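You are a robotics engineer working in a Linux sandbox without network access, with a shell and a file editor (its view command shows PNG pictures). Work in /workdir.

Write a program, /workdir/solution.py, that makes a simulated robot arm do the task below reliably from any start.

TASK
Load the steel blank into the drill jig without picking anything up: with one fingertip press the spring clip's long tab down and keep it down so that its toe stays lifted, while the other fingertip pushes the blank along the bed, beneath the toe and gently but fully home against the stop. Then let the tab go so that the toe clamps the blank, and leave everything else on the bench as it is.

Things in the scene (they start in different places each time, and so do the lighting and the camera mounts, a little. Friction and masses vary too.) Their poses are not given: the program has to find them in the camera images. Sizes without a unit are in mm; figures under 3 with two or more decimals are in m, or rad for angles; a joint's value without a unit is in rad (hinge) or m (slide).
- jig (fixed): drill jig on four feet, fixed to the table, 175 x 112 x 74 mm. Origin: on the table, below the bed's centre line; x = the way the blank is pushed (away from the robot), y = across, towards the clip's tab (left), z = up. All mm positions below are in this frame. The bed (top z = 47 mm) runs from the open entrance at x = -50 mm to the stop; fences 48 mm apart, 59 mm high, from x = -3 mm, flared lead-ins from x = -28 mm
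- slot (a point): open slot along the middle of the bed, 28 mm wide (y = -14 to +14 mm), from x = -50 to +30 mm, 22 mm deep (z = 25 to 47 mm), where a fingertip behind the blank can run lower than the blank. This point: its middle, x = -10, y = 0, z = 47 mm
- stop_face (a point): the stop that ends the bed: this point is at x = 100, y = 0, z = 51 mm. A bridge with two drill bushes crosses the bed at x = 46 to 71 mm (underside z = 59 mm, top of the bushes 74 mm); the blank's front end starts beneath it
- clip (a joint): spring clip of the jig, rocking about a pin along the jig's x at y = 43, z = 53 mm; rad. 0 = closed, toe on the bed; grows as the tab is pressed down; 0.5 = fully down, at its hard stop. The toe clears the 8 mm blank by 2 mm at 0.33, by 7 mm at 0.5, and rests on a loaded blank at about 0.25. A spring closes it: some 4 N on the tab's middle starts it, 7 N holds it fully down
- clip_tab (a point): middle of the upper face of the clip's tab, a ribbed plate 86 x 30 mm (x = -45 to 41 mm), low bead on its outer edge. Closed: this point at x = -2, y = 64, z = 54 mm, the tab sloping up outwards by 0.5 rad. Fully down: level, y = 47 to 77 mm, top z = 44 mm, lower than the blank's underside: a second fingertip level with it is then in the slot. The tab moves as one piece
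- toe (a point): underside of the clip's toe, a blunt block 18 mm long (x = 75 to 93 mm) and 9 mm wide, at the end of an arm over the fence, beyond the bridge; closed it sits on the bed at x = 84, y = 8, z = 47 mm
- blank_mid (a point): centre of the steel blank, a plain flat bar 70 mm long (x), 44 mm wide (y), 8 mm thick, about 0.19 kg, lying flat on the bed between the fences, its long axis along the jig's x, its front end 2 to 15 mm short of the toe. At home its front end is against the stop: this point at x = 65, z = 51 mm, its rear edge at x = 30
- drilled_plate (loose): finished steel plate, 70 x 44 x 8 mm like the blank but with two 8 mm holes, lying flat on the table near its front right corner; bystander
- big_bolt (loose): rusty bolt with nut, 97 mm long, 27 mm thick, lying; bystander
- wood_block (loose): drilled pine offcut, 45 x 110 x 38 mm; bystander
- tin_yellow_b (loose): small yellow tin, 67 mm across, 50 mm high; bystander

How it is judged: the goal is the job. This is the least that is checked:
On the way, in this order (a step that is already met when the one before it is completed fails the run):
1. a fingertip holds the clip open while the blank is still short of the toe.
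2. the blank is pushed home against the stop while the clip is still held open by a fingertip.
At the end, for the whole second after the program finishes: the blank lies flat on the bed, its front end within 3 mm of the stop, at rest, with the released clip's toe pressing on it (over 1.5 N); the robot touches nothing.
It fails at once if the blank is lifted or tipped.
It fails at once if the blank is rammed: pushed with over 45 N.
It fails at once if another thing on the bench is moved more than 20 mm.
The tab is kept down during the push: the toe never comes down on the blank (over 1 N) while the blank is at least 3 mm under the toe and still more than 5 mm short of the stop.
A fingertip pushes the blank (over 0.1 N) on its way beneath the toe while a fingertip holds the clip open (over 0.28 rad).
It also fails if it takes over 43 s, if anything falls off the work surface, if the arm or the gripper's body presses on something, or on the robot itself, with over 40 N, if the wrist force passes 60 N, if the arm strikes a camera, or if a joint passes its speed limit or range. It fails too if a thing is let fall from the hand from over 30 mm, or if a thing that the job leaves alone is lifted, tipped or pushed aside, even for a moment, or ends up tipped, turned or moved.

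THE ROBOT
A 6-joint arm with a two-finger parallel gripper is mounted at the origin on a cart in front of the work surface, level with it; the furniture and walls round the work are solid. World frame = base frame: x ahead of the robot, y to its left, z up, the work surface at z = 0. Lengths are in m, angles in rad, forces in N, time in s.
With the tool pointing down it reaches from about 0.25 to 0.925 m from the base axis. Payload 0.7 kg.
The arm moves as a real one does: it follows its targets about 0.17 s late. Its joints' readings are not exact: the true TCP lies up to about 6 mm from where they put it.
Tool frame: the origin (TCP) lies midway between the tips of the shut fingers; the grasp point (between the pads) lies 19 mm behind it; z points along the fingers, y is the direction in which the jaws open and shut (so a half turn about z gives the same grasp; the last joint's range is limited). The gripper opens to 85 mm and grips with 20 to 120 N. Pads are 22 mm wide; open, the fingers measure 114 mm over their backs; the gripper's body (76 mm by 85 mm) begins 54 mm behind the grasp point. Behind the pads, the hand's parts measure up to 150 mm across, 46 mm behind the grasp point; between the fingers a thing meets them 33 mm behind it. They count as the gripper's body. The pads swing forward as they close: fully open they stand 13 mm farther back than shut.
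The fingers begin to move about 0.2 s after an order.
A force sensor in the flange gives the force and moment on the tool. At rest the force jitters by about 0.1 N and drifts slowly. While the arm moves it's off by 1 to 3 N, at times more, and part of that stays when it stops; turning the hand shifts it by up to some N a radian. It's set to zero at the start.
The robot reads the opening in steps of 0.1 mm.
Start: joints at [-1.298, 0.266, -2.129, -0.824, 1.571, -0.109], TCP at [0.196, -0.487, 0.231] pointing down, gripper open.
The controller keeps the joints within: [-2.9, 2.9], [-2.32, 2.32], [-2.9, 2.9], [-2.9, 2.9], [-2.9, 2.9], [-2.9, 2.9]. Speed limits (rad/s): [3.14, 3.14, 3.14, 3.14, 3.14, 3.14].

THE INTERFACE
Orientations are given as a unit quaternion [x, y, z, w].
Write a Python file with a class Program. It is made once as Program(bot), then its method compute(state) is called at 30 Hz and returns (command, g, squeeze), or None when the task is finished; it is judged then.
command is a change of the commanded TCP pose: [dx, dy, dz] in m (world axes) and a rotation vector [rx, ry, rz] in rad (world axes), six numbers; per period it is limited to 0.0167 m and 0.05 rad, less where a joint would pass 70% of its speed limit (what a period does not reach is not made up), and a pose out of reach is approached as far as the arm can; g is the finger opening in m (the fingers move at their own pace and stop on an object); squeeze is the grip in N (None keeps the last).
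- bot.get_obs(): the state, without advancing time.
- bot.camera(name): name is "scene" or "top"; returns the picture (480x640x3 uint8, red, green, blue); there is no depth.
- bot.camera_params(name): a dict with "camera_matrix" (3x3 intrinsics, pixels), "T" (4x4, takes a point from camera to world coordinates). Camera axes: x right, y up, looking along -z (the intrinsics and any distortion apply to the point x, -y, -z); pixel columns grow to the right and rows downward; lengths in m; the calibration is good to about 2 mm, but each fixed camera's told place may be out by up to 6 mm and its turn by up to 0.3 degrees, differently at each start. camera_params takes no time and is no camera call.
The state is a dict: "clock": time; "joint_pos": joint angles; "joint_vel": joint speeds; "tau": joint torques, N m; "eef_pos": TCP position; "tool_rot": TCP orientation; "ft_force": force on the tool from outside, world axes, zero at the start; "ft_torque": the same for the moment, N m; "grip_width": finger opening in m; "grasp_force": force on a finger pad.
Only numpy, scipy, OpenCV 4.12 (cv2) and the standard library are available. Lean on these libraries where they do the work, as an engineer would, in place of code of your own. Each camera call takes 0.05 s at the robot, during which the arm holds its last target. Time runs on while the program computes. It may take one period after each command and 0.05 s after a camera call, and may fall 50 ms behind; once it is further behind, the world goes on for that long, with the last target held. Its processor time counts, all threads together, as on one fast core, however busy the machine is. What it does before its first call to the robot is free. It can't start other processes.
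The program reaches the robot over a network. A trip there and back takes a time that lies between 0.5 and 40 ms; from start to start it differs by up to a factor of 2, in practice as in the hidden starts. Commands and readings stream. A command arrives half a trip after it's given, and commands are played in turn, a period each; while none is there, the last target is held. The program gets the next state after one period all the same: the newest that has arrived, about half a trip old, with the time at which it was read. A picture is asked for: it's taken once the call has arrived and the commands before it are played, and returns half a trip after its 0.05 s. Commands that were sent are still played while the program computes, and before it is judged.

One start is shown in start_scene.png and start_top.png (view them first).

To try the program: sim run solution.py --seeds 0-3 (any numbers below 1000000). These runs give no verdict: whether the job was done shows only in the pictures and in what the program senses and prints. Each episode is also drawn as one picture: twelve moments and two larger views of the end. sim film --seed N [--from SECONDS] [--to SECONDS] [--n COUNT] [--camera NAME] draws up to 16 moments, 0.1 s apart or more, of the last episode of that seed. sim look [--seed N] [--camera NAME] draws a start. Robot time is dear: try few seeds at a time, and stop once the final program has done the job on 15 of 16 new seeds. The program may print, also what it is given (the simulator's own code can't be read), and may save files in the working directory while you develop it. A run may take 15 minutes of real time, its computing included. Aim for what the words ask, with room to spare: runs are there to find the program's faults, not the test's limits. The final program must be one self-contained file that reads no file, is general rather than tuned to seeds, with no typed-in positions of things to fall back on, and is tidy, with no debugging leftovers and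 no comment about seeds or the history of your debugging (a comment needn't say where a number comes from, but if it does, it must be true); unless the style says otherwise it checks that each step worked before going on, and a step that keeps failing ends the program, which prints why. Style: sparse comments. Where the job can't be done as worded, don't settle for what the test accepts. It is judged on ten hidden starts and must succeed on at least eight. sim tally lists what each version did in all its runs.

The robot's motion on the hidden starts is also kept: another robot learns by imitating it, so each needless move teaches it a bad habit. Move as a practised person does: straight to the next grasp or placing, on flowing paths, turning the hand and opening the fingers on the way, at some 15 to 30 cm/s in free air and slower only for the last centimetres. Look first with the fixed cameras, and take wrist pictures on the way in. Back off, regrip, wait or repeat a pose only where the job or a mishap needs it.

View /workdir/start_scene.png

View /workdir/start_top.png

```bash
cd /workdir; ls -la; sim --help; sim run --help; sim look --help; sim film --help; nproc
```

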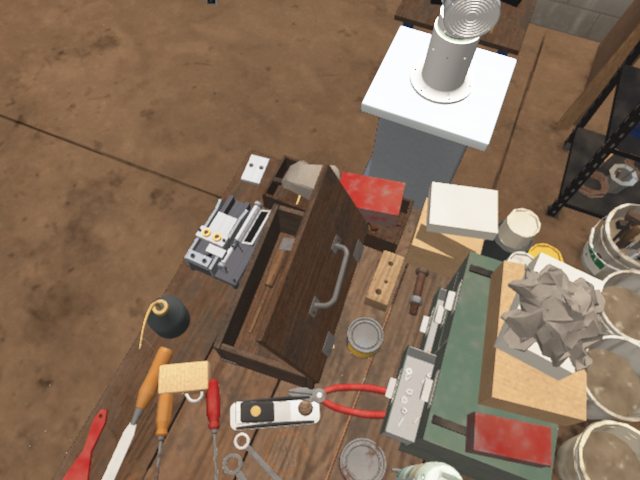

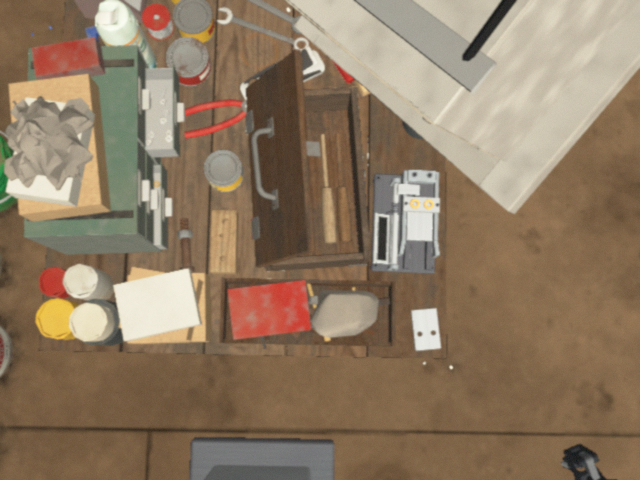

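```text
total 864
drwxr-xr-x  3 agent agent   4096 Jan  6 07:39 .
drwxr-xr-x 23 root  root    4096 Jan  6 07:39 ..
drwxr-xr-x  2 agent agent   4096 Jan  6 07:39 pics
-rw-r--r--  1 agent agent 419293 Jan  1  1970 start_scene.png
-rw-r--r--  1 agent agent 446496 Jan  1  1970 start_top.png
usage: sim [-h] {run,look,film,tally} ...

positional arguments:
  {run,look,film,tally}

options:
  -h, --help            show this help message and exit
usage: sim run [-h] [--seeds SEEDS] [--film] program

positional arguments:
  program

options:
  -h, --help     show this help message and exit
  --seeds SEEDS
  --film
usage: sim look [-h] [--seed SEED] [--camera CAMERA]

options:
  -h, --help       show this help message and exit
  --seed SEED
  --camera CAMERA
usage: sim film [-h] [--seed SEED] [--from START] [--to STOP] [--n N]
                [--camera CAMERA]

options:
  -h, --help       show this help message and exit
  --seed SEED
  --from START
  --to STOP
  --n N
  --camera CAMERA
4
```

```bash
cd /workdir; mkdir -p d; cat > probe.py <<'E'
import numpy as np, cv2, pickle, time, os
class Program:
    def __init__(s,bot):
        s.bot=bot
    def compute(s,st):
        d={'st':st}
        for n in('scene','top'):
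            d[n]=s.bot.camera(n); d[n+'_p']=s.bot.camera_params(n)
        d['scene2']=s.bot.camera('scene')
        k=len(os.listdir('/workdir/d'))
        pickle.dump(d,open('/workdir/d/s%d_%d.pkl'%(k,time.time()*1000%100000),'wb'))
        print(st,d['scene_p'],d['top_p'])
        return None
E
sim run probe.py --seeds 0-1; ls d pics; sim tally
```

```text
seed 0: ran (1.46 s)
  peaks (forces smoothed over 0.04 s; joint_speed as a share of its limit): {'wrist_N': 0.02, 'joint_speed': 0.0}
  printed:
    {'clock': 0.0, 'joint_pos': array([-1.29810483,  0.26620818, -2.12905744, -0.82313335,  1.57079921,
           -0.10911269]), 'joint_vel': array([ 0.00156224, -0.00136664, -0.00310759, -0.00288148, -0.00312495,
           -0.00029831]), 'tau': array([ 5.04574578e-02, -1.66414215e+01,  1.14128153e+01, -2.58445933e+00,
           -1.02692895e-02,  2.53532746e-02]), 'eef_pos': array([ 0.19551739, -0.4868934 ,  0.23079314]), 'tool_rot': array([ 8.28430667e-01, -5.60091227e-01, -5.08401007e-04, -4.33255669e-04]), 'ft_force': array([0., 0., 0.]), 'ft_torque': array([-7.47873384e-05, -1.05228174e-03,  6.36536170e-04]), 'grasp_force': 0.0, 'grip_width': 0.08535} {'camera_matrix': array([[490.3434479 ,   0.        , 312.89935922],
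           [  0.        , 490.3434479 , 242.99099121],
           [  0.        ,   0.        ,   1.        ]]), 'T': array([[-0.35854126, -0.81869933,  0.44853046,  0.98319743],
           [ 0.93348713, -0.3107973 ,  0.17890447,  0.06571049],
           [-0.00706691,  0.48284205,  0.87567895,  0.90190311],
           [ 0.        ,  0.        ,  0.        ,  1.        ]])} {'camera_matrix': array([[774.21971198,   0.        , 312.9602954 ],
           [  0.        , 774.21971198, 229.62561196],
           [  0.        ,   0.        ,   1.        ]]), 'T': array([[ 0.00264396,  0.99158494, -0.12943074,  0.41581002],
           [-0.99999456,  0.00287673,  0.00161153, -0.07563717],
           [ 0.00197031,  0.12942577,  0.99158716,  1.36726478],
           [ 0.        ,  0.        ,  0.        ,  1.        ]])}
seed 1: ran (1.46 s)
  peaks (forces smoothed over 0.04 s; joint_speed as a share of its limit): {'wrist_N': 0.02, 'joint_speed': 0.0}
  printed:
    {'clock': 0.0, 'joint_pos': array([-1.29809882,  0.26621368, -2.12906581, -0.82313933,  1.57080091,
           -0.1090968 ]), 'joint_vel': array([-0.00100428,  0.00044258, -0.0025602 , -0.0014913 ,  0.00401687,
            0.00294004]), 'tau': array([  0.06425728, -16.72486893,  11.44431125,  -2.57500882,
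             0.06005153,   0.05915906]), 'eef_pos': array([ 0.19551992, -0.48688946,  0.23078792]), 'tool_rot': array([ 8.28427897e-01, -5.60095321e-01, -5.10870504e-04, -4.36454276e-04]), 'ft_force': array([0., 0., 0.]), 'ft_torque': array([0.01219654, 0.00813056, 0.00459579]), 'grasp_force': 0.0, 'grip_width': 0.08535} {'camera_matrix': array([[490.3434479 ,   0.        , 312.89935922],
           [  0.        , 490.3434479 , 242.99099121],
           [  0.        ,   0.        ,   1.        ]]), 'T': array([[-0.38330541, -0.82318848,  0.41885282,  0.99936853],
           [ 0.92361979, -0.34253711,  0.17203146,  0.08409533],
           [ 0.00185832,  0.45280134,  0.8916095 ,  0.90457225],
           [ 0.        ,  0.        ,  0.        ,  1.        ]])} {'camera_matrix': array([[774.21971198,   0.        , 312.9602954 ],
           [  0.        , 774.21971198, 229.62561196],
           [  0.        ,   0.        ,   1.        ]]), 'T': array([[-0.01921647,  0.99428789, -0.10498728,  0.41558625],
           [-0.99980481, -0.01862786,  0.0065843 , -0.08632777],
           [ 0.004591  ,  0.10509331,  0.99445177,  1.36278103],
           [ 0.        ,  0.        ,  0.        ,  1.        ]])}
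2 run
d:
s0_63556.pkl
s1_63715.pkl

pics:
version 1, probe.py: 2 runs, on seeds 0-1; peak wrist force 0 N, highest fall 0 mm, largest shift of a thing to be left alone 0 mm
The program as it stands hasn't run.
```

```bash
cd /workdir; sed -i '/print/d' probe.py; sim run probe.py --seeds 2-11 | grep -v peaks; ls d pics; sim look --seed 0; sim look --seed 0 --camera foo; ls pics
```

```text
seed 2: ran (1.46 s)
seed 3: ran (1.46 s)
seed 4: ran (1.46 s)
seed 5: ran (1.46 s)
seed 6: ran (1.46 s)
seed 7: ran (1.46 s)
seed 8: ran (1.47 s)
seed 9: ran (1.46 s)
seed 10: ran (1.47 s)
seed 11: ran (1.47 s)
10 run
d:
s0_63556.pkl
s10_80025.pkl
s11_80102.pkl
s1_63715.pkl
s2_73688.pkl
s3_73689.pkl
s4_73706.pkl
s5_73755.pkl
s6_76995.pkl
s7_77244.pkl
s8_77492.pkl
s9_77554.pkl

pics:
picture: /workdir/pics/look_1.png
look_1.png
refused: cameras: scene, top
```

```bash
cd /workdir; cat > crops.py <<'E'
import pickle,glob,numpy as np,cv2
fs=sorted(glob.glob('d/*.pkl'),key=lambda f:int(f[3:].split('_')[0]))
D=[pickle.load(open(f,'rb')) for f in fs]
def proj(p,P):
    T=np.linalg.inv(p['T']);q=(P@T[:3,:3].T+T[:3,3])*[1,-1,-1];q=q@p['camera_matrix'].T
    return q[...,:2]/q[...,2:]
if __name__=='__main__':
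  for n in('top','scene'):
    ims=[cv2.resize(d[n],(480,360),interpolation=cv2.INTER_AREA) for d in D[:12]]
    cv2.imwrite('pics/all_%s.png'%n,np.vstack([np.hstack(ims[i:i+4]) for i in(0,4,8)])[...,::-1])
E
python3 crops.py
```

View /workdir/pics/all_top.png

View /workdir/pics/all_scene.png

View /workdir/pics/look_1.png

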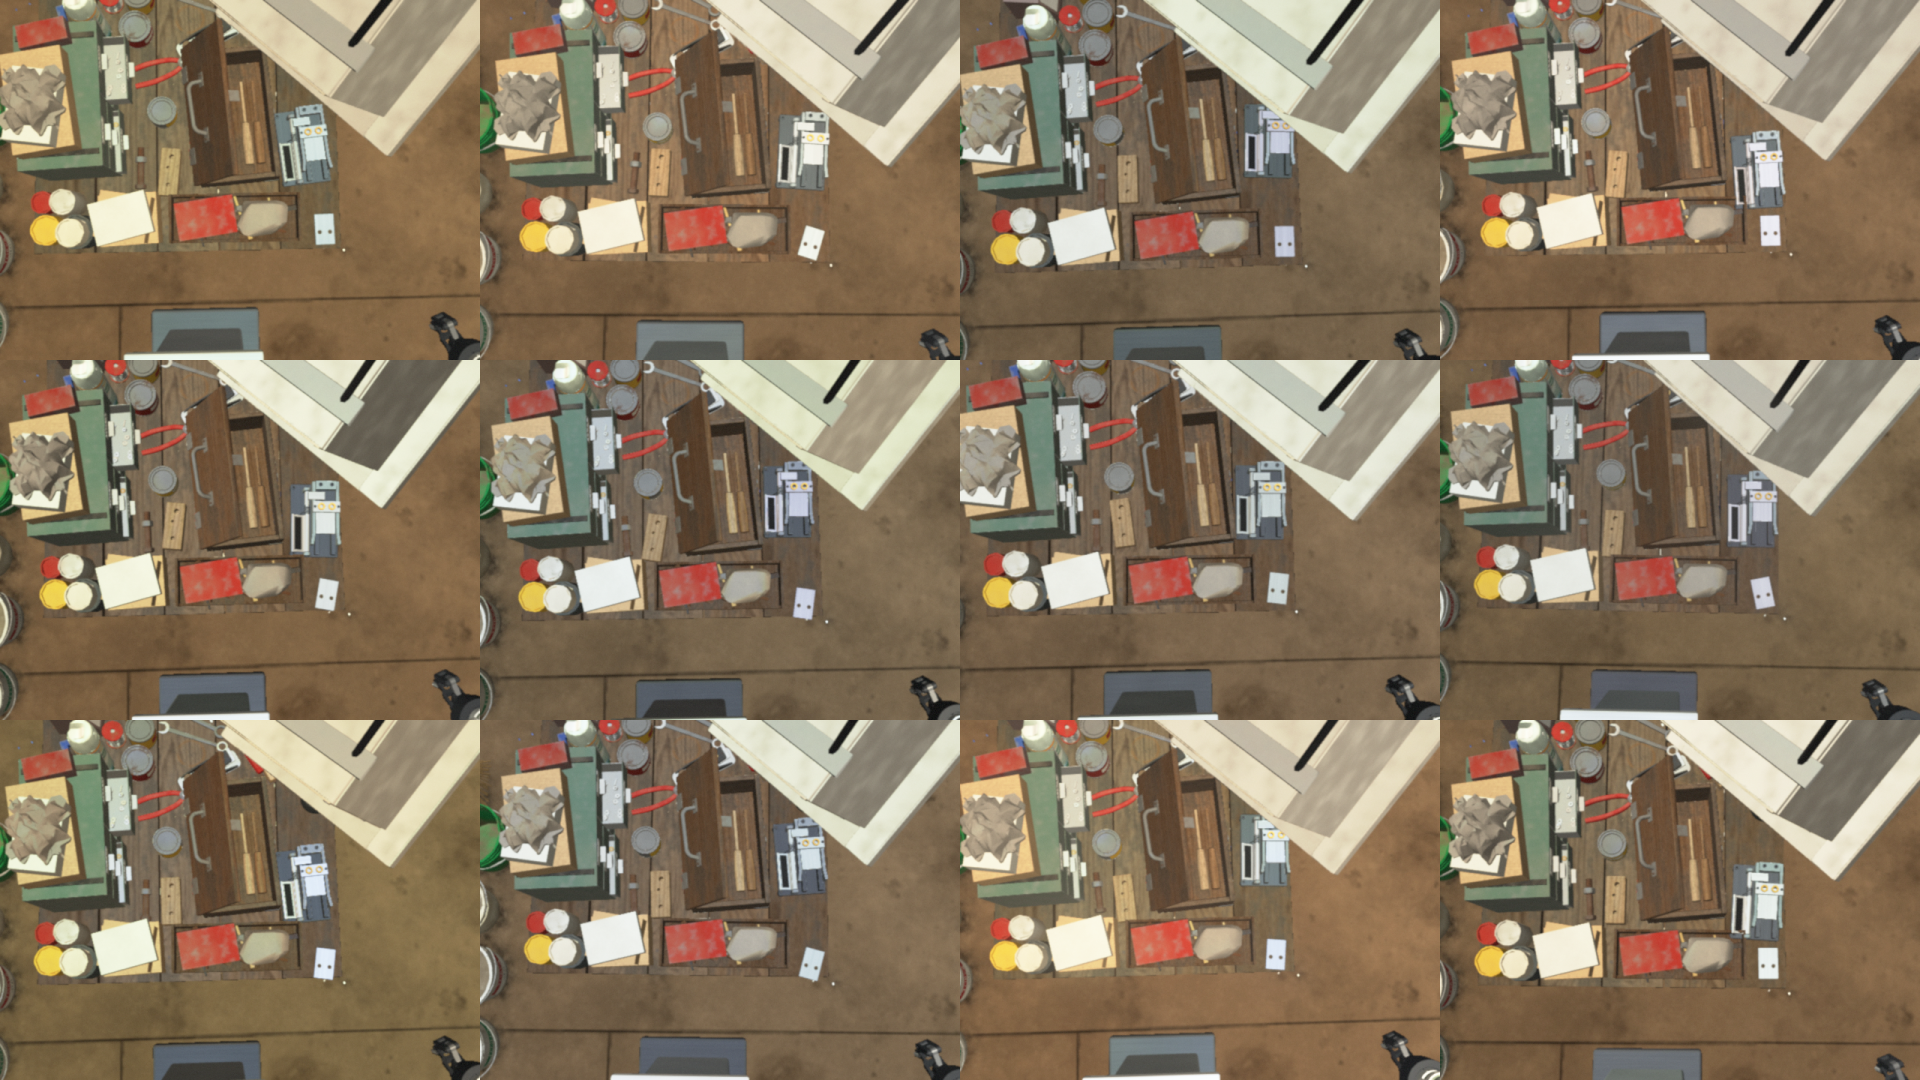

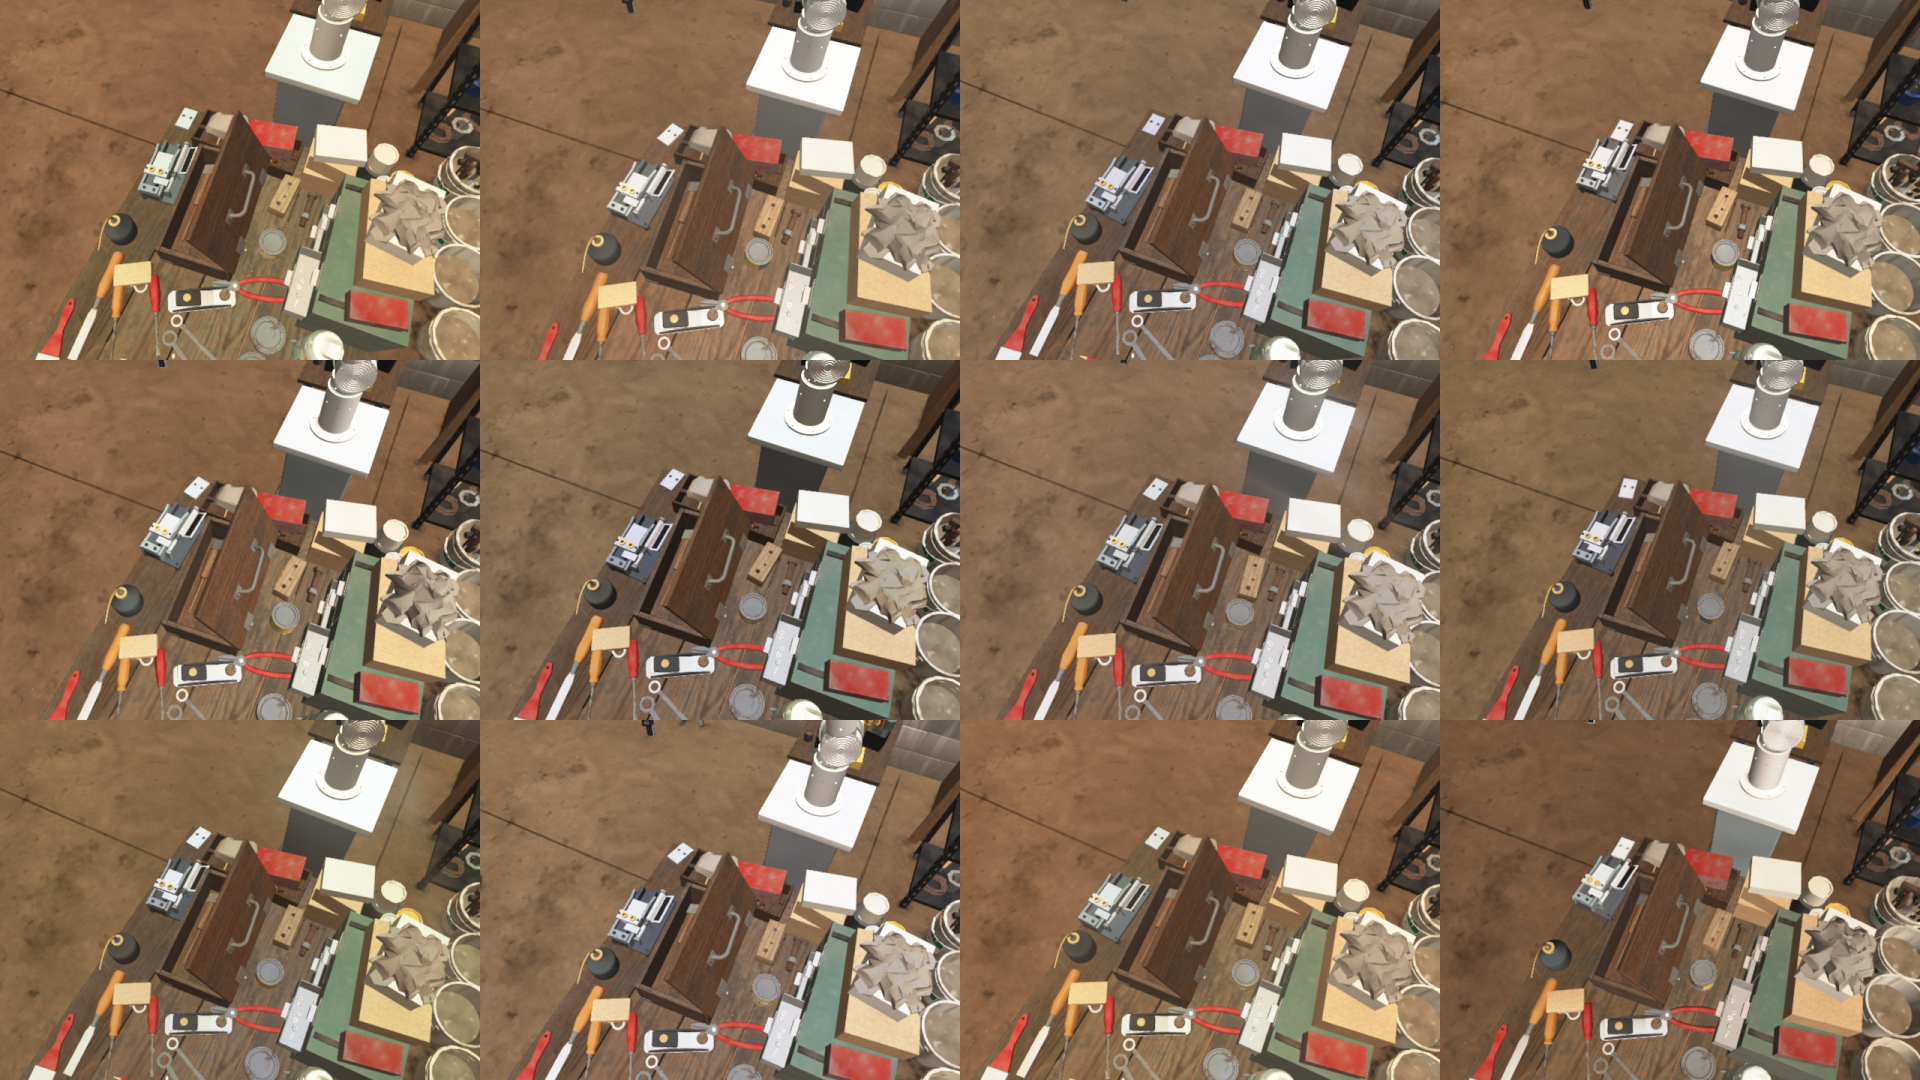

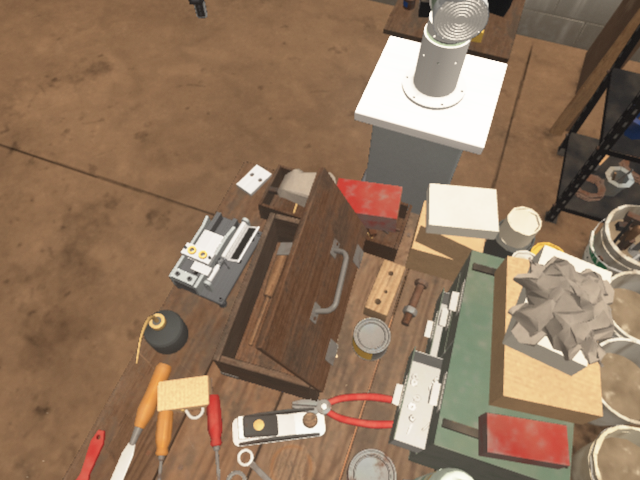

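```bash
cd /workdir; cat > z.py <<'E'
from crops import *
rows=[]
for n in('top','scene'):
  r=[]
  for d in (D[0],D[1],D[2]):
    c=proj(d[n+'_p'],np.array([0.61,-0.25,0.05])).astype(int);print(c)
    r.append(cv2.resize(d[n][c[1]-70:c[1]+70,c[0]-60:c[0]+60],None,fx=5.3,fy=5.3,interpolation=cv2.INTER_CUBIC))
  rows.append(np.hstack(r))
cv2.imwrite('pics/z.png',np.vstack(rows)[...,::-1])
print(np.std(D[0]['scene'].astype(float)-D[0]['scene2']))
E
python3 z.py
```

View /workdir/pics/z.png

```text
[402 195]
[413 217]
[401 216]
[232 219]
[234 246]
[240 227]
1.0159758266577117
```

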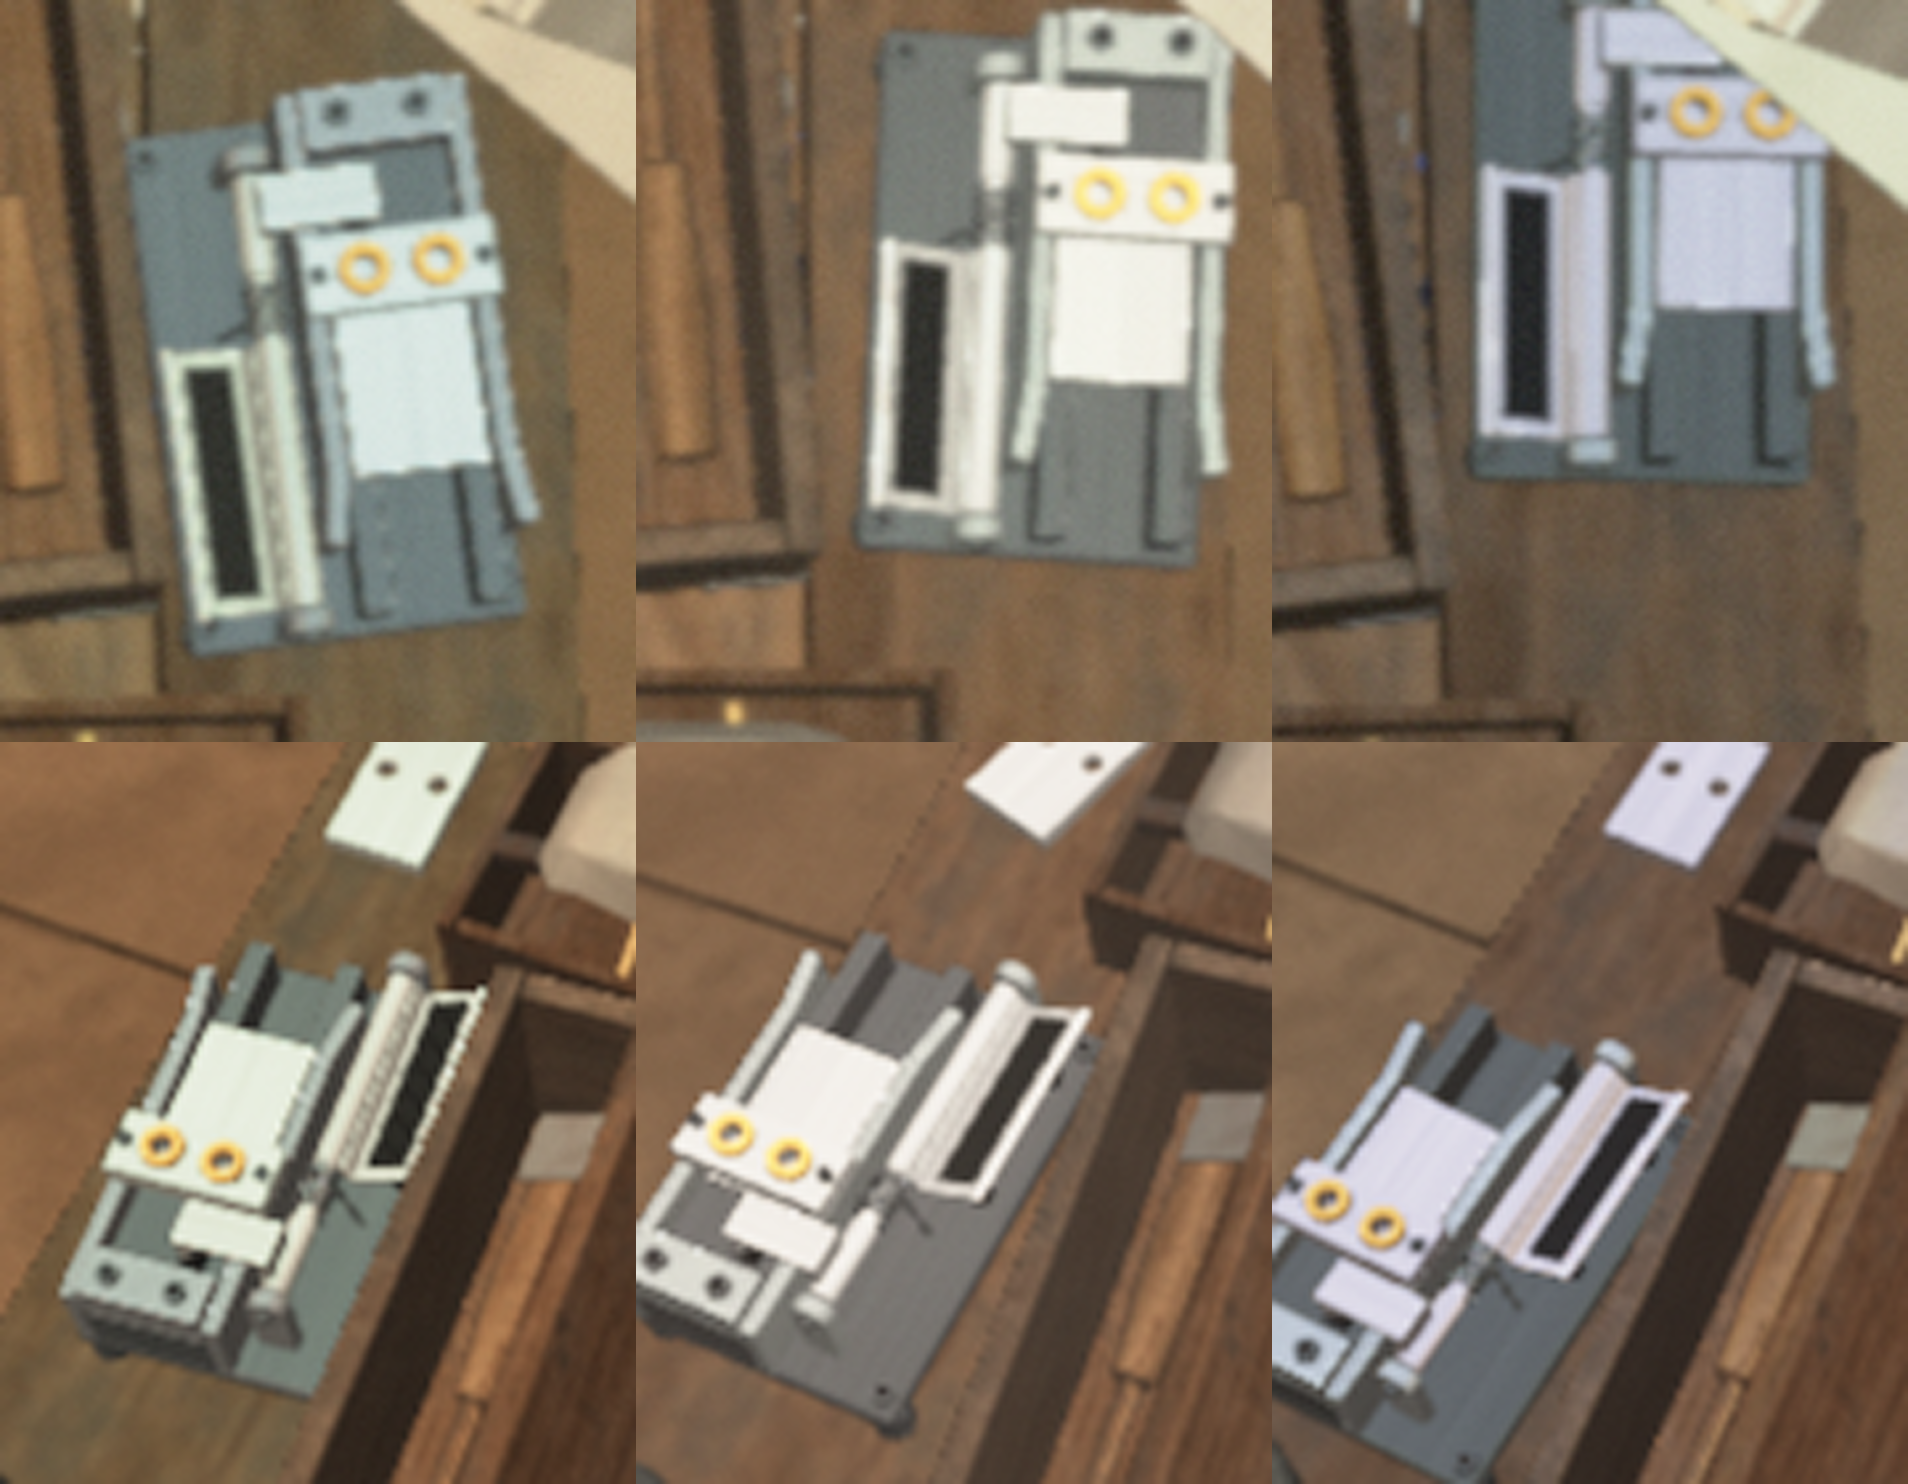

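```bash
cd /workdir; cat > rect.py <<'E'
from crops import *
from scipy.optimize import least_squares
def J(pose,P):
    P=np.asarray(P,float);c,s=np.cos(pose[2]),np.sin(pose[2])
    return np.stack([pose[0]+c*P[...,0]-s*P[...,1],pose[1]+s*P[...,0]+c*P[...,1],P[...,2]],-1)
def rect(im,p,pose,z,xr=(-.08,.14),yr=(-.05,.13),res=.00025):
    X,Y=np.meshgrid(np.arange(xr[1],xr[0],-res),np.arange(yr[1],yr[0],-res),indexing='ij')
    uv=proj(p,J(pose,np.stack([X,Y,0*X+z],-1))).astype(np.float32)
    return cv2.remap(im,uv[...,0],uv[...,1],cv2.INTER_CUBIC)
def templ(res):
    im=np.zeros((int(.16/res),int(.13/res)),np.float32)+.25
    def box(x0,x1,y0,y1,v): im[int((.11-x1)/res):int((.11-x0)/res),int((.09-y1)/res):int((.09-y0)/res)]=v
    box(-.045,.041,.037,.078,1);box(-.039,.036,.057,.071,0);box(-.003,.071,-.03,.03,1);box(.075,.093,.004,.047,1)
    box(-.028,0,.025,.031,.8);box(-.028,0,-.031,-.025,.8)
    return im
def coarse(d,n):
    g=cv2.cvtColor(d[n],cv2.COLOR_RGB2GRAY).astype(np.float32);best=(-1,)
    t=templ(.002)
    for a in np.radians(np.arange(-20,21,1)):
        r=rect(g,d[n+'_p'],(.57,-.27,a),.057,(-.25,.25),(-.2,.2),.002)
        _,v,_,(j,i)=cv2.minMaxLoc(cv2.matchTemplate(r,t,cv2.TM_CCOEFF_NORMED))
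        if v>best[0]: best=(v,np.r_[J((.57,-.27,a),[.25-i*.002-.11,.2-j*.002-.09,0])[:2],a])
    return best
if __name__=='__main__':
  P=[]
  for d in D:
    r=[coarse(d,n) for n in('top','scene')];print([(round(v,2),(p*[1e3,1e3,57.3]).round(1)) for v,p in r]);P.append([p for v,p in r])
  np.save('coarse.npy',P)
  ims=[np.mean([rect(d[n],d[n+'_p'],p[k],.057) for d,p in zip(D,P)],0) for k,n in enumerate(('top','scene'))]
  cv2.imwrite('pics/z.png',np.hstack(ims)[...,::-1])
E
python3 rect.py
```

View /workdir/pics/z.png

```text
[(0.81, array([ 583.2, -280.7,    6. ])), (0.72, array([ 589.2, -286.7,    4. ]))]
[(0.83, array([ 606.3, -303.9,   -3. ])), (0.75, array([ 591.3, -302. ,   -5. ]))]
[(0.67, array([ 630.9, -293.2,   -3. ])), (0.76, array([ 630. , -300.3,   -4. ]))]
[(0.79, array([ 540. , -309.6,    3. ])), (0.7, array([ 536.6, -304.6,    1. ]))]
[(0.84, array([ 564.9, -301.8,   -2. ])), (0.76, array([ 555.8, -294.9,   -5. ]))]
[(0.8, array([ 619.6, -290.9,   -1. ])), (0.77, array([ 617.1, -295.7,   -2. ]))]
[(0.83, array([ 599.6, -290.5,   -1. ])), (0.77, array([ 593. , -285.6,   -4. ]))]
[(0.8, array([ 593.2, -303.2,    2. ])), (0.73, array([ 597.1, -301.1,    2. ]))]
[(0.85, array([ 567.9, -292.3,    5. ])), (0.72, array([ 569.4, -290.1,    4. ]))]
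[(0.82, array([ 635.1, -302.5,    5. ])), (0.76, array([ 626.2, -300.2,    4. ]))]
[(0.72, array([ 638.9, -302.4,   -2. ])), (0.75, array([ 636.5, -299.5,   -3. ]))]
[(0.81, array([ 537. , -298.9,   -2. ])), (0.74, array([ 535.2, -301.1,   -5. ]))]
[ WARN:0@4.605] global loadsave.cpp:1063 imwrite_ Unsupported depth image for selected encoder is fallbacked to CV_8U.
```

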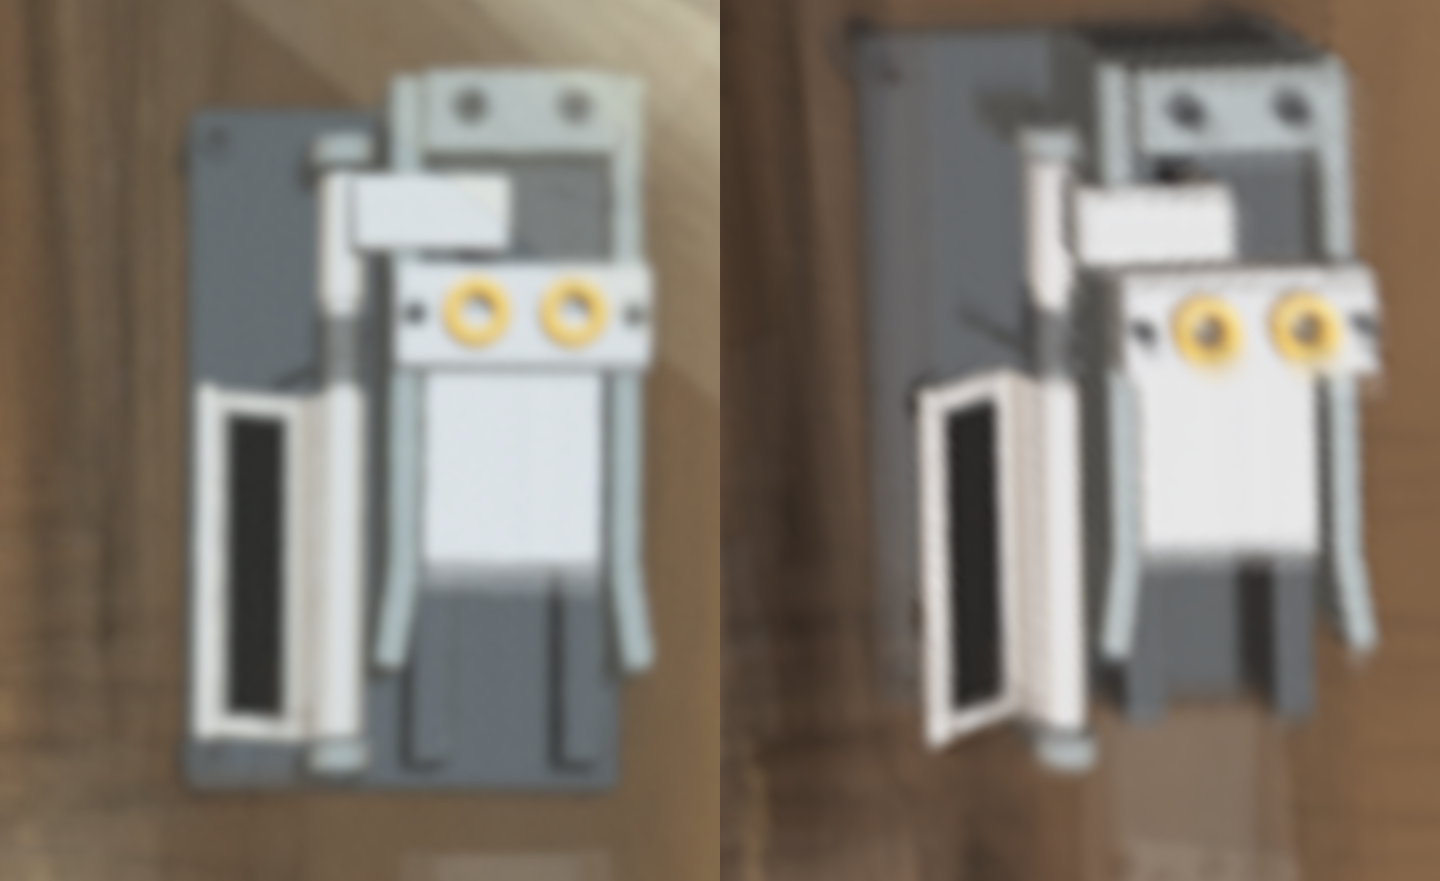

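```bash
cd /workdir; cat > tri.py <<'E'
from rect import *
P=np.load('coarse.npy')
d=D[0]
def tri(a,b):
    r=least_squares(lambda X:np.r_[proj(d['top_p'],X)-a,proj(d['scene_p'],X)-b],[.5,-.2,.05]);return (r.x*1e3).round(),r.fun.round(1)
print(tri((371.2,235.4),(267.3,191.1)))
cv2.imwrite('pics/z.png',np.hstack([cv2.resize(d['top'][30:350,220:460],None,fx=4,fy=4,interpolation=2),cv2.resize(d['scene'][100:420,160:400],None,fx=4,fy=4,interpolation=2)])[...,::-1])
E
python3 tri.py
```

View /workdir/pics/z.png

```text
(array([ 541., -195.,   85.]), array([ 2.5, -1.1,  3.2,  0.2]))
```

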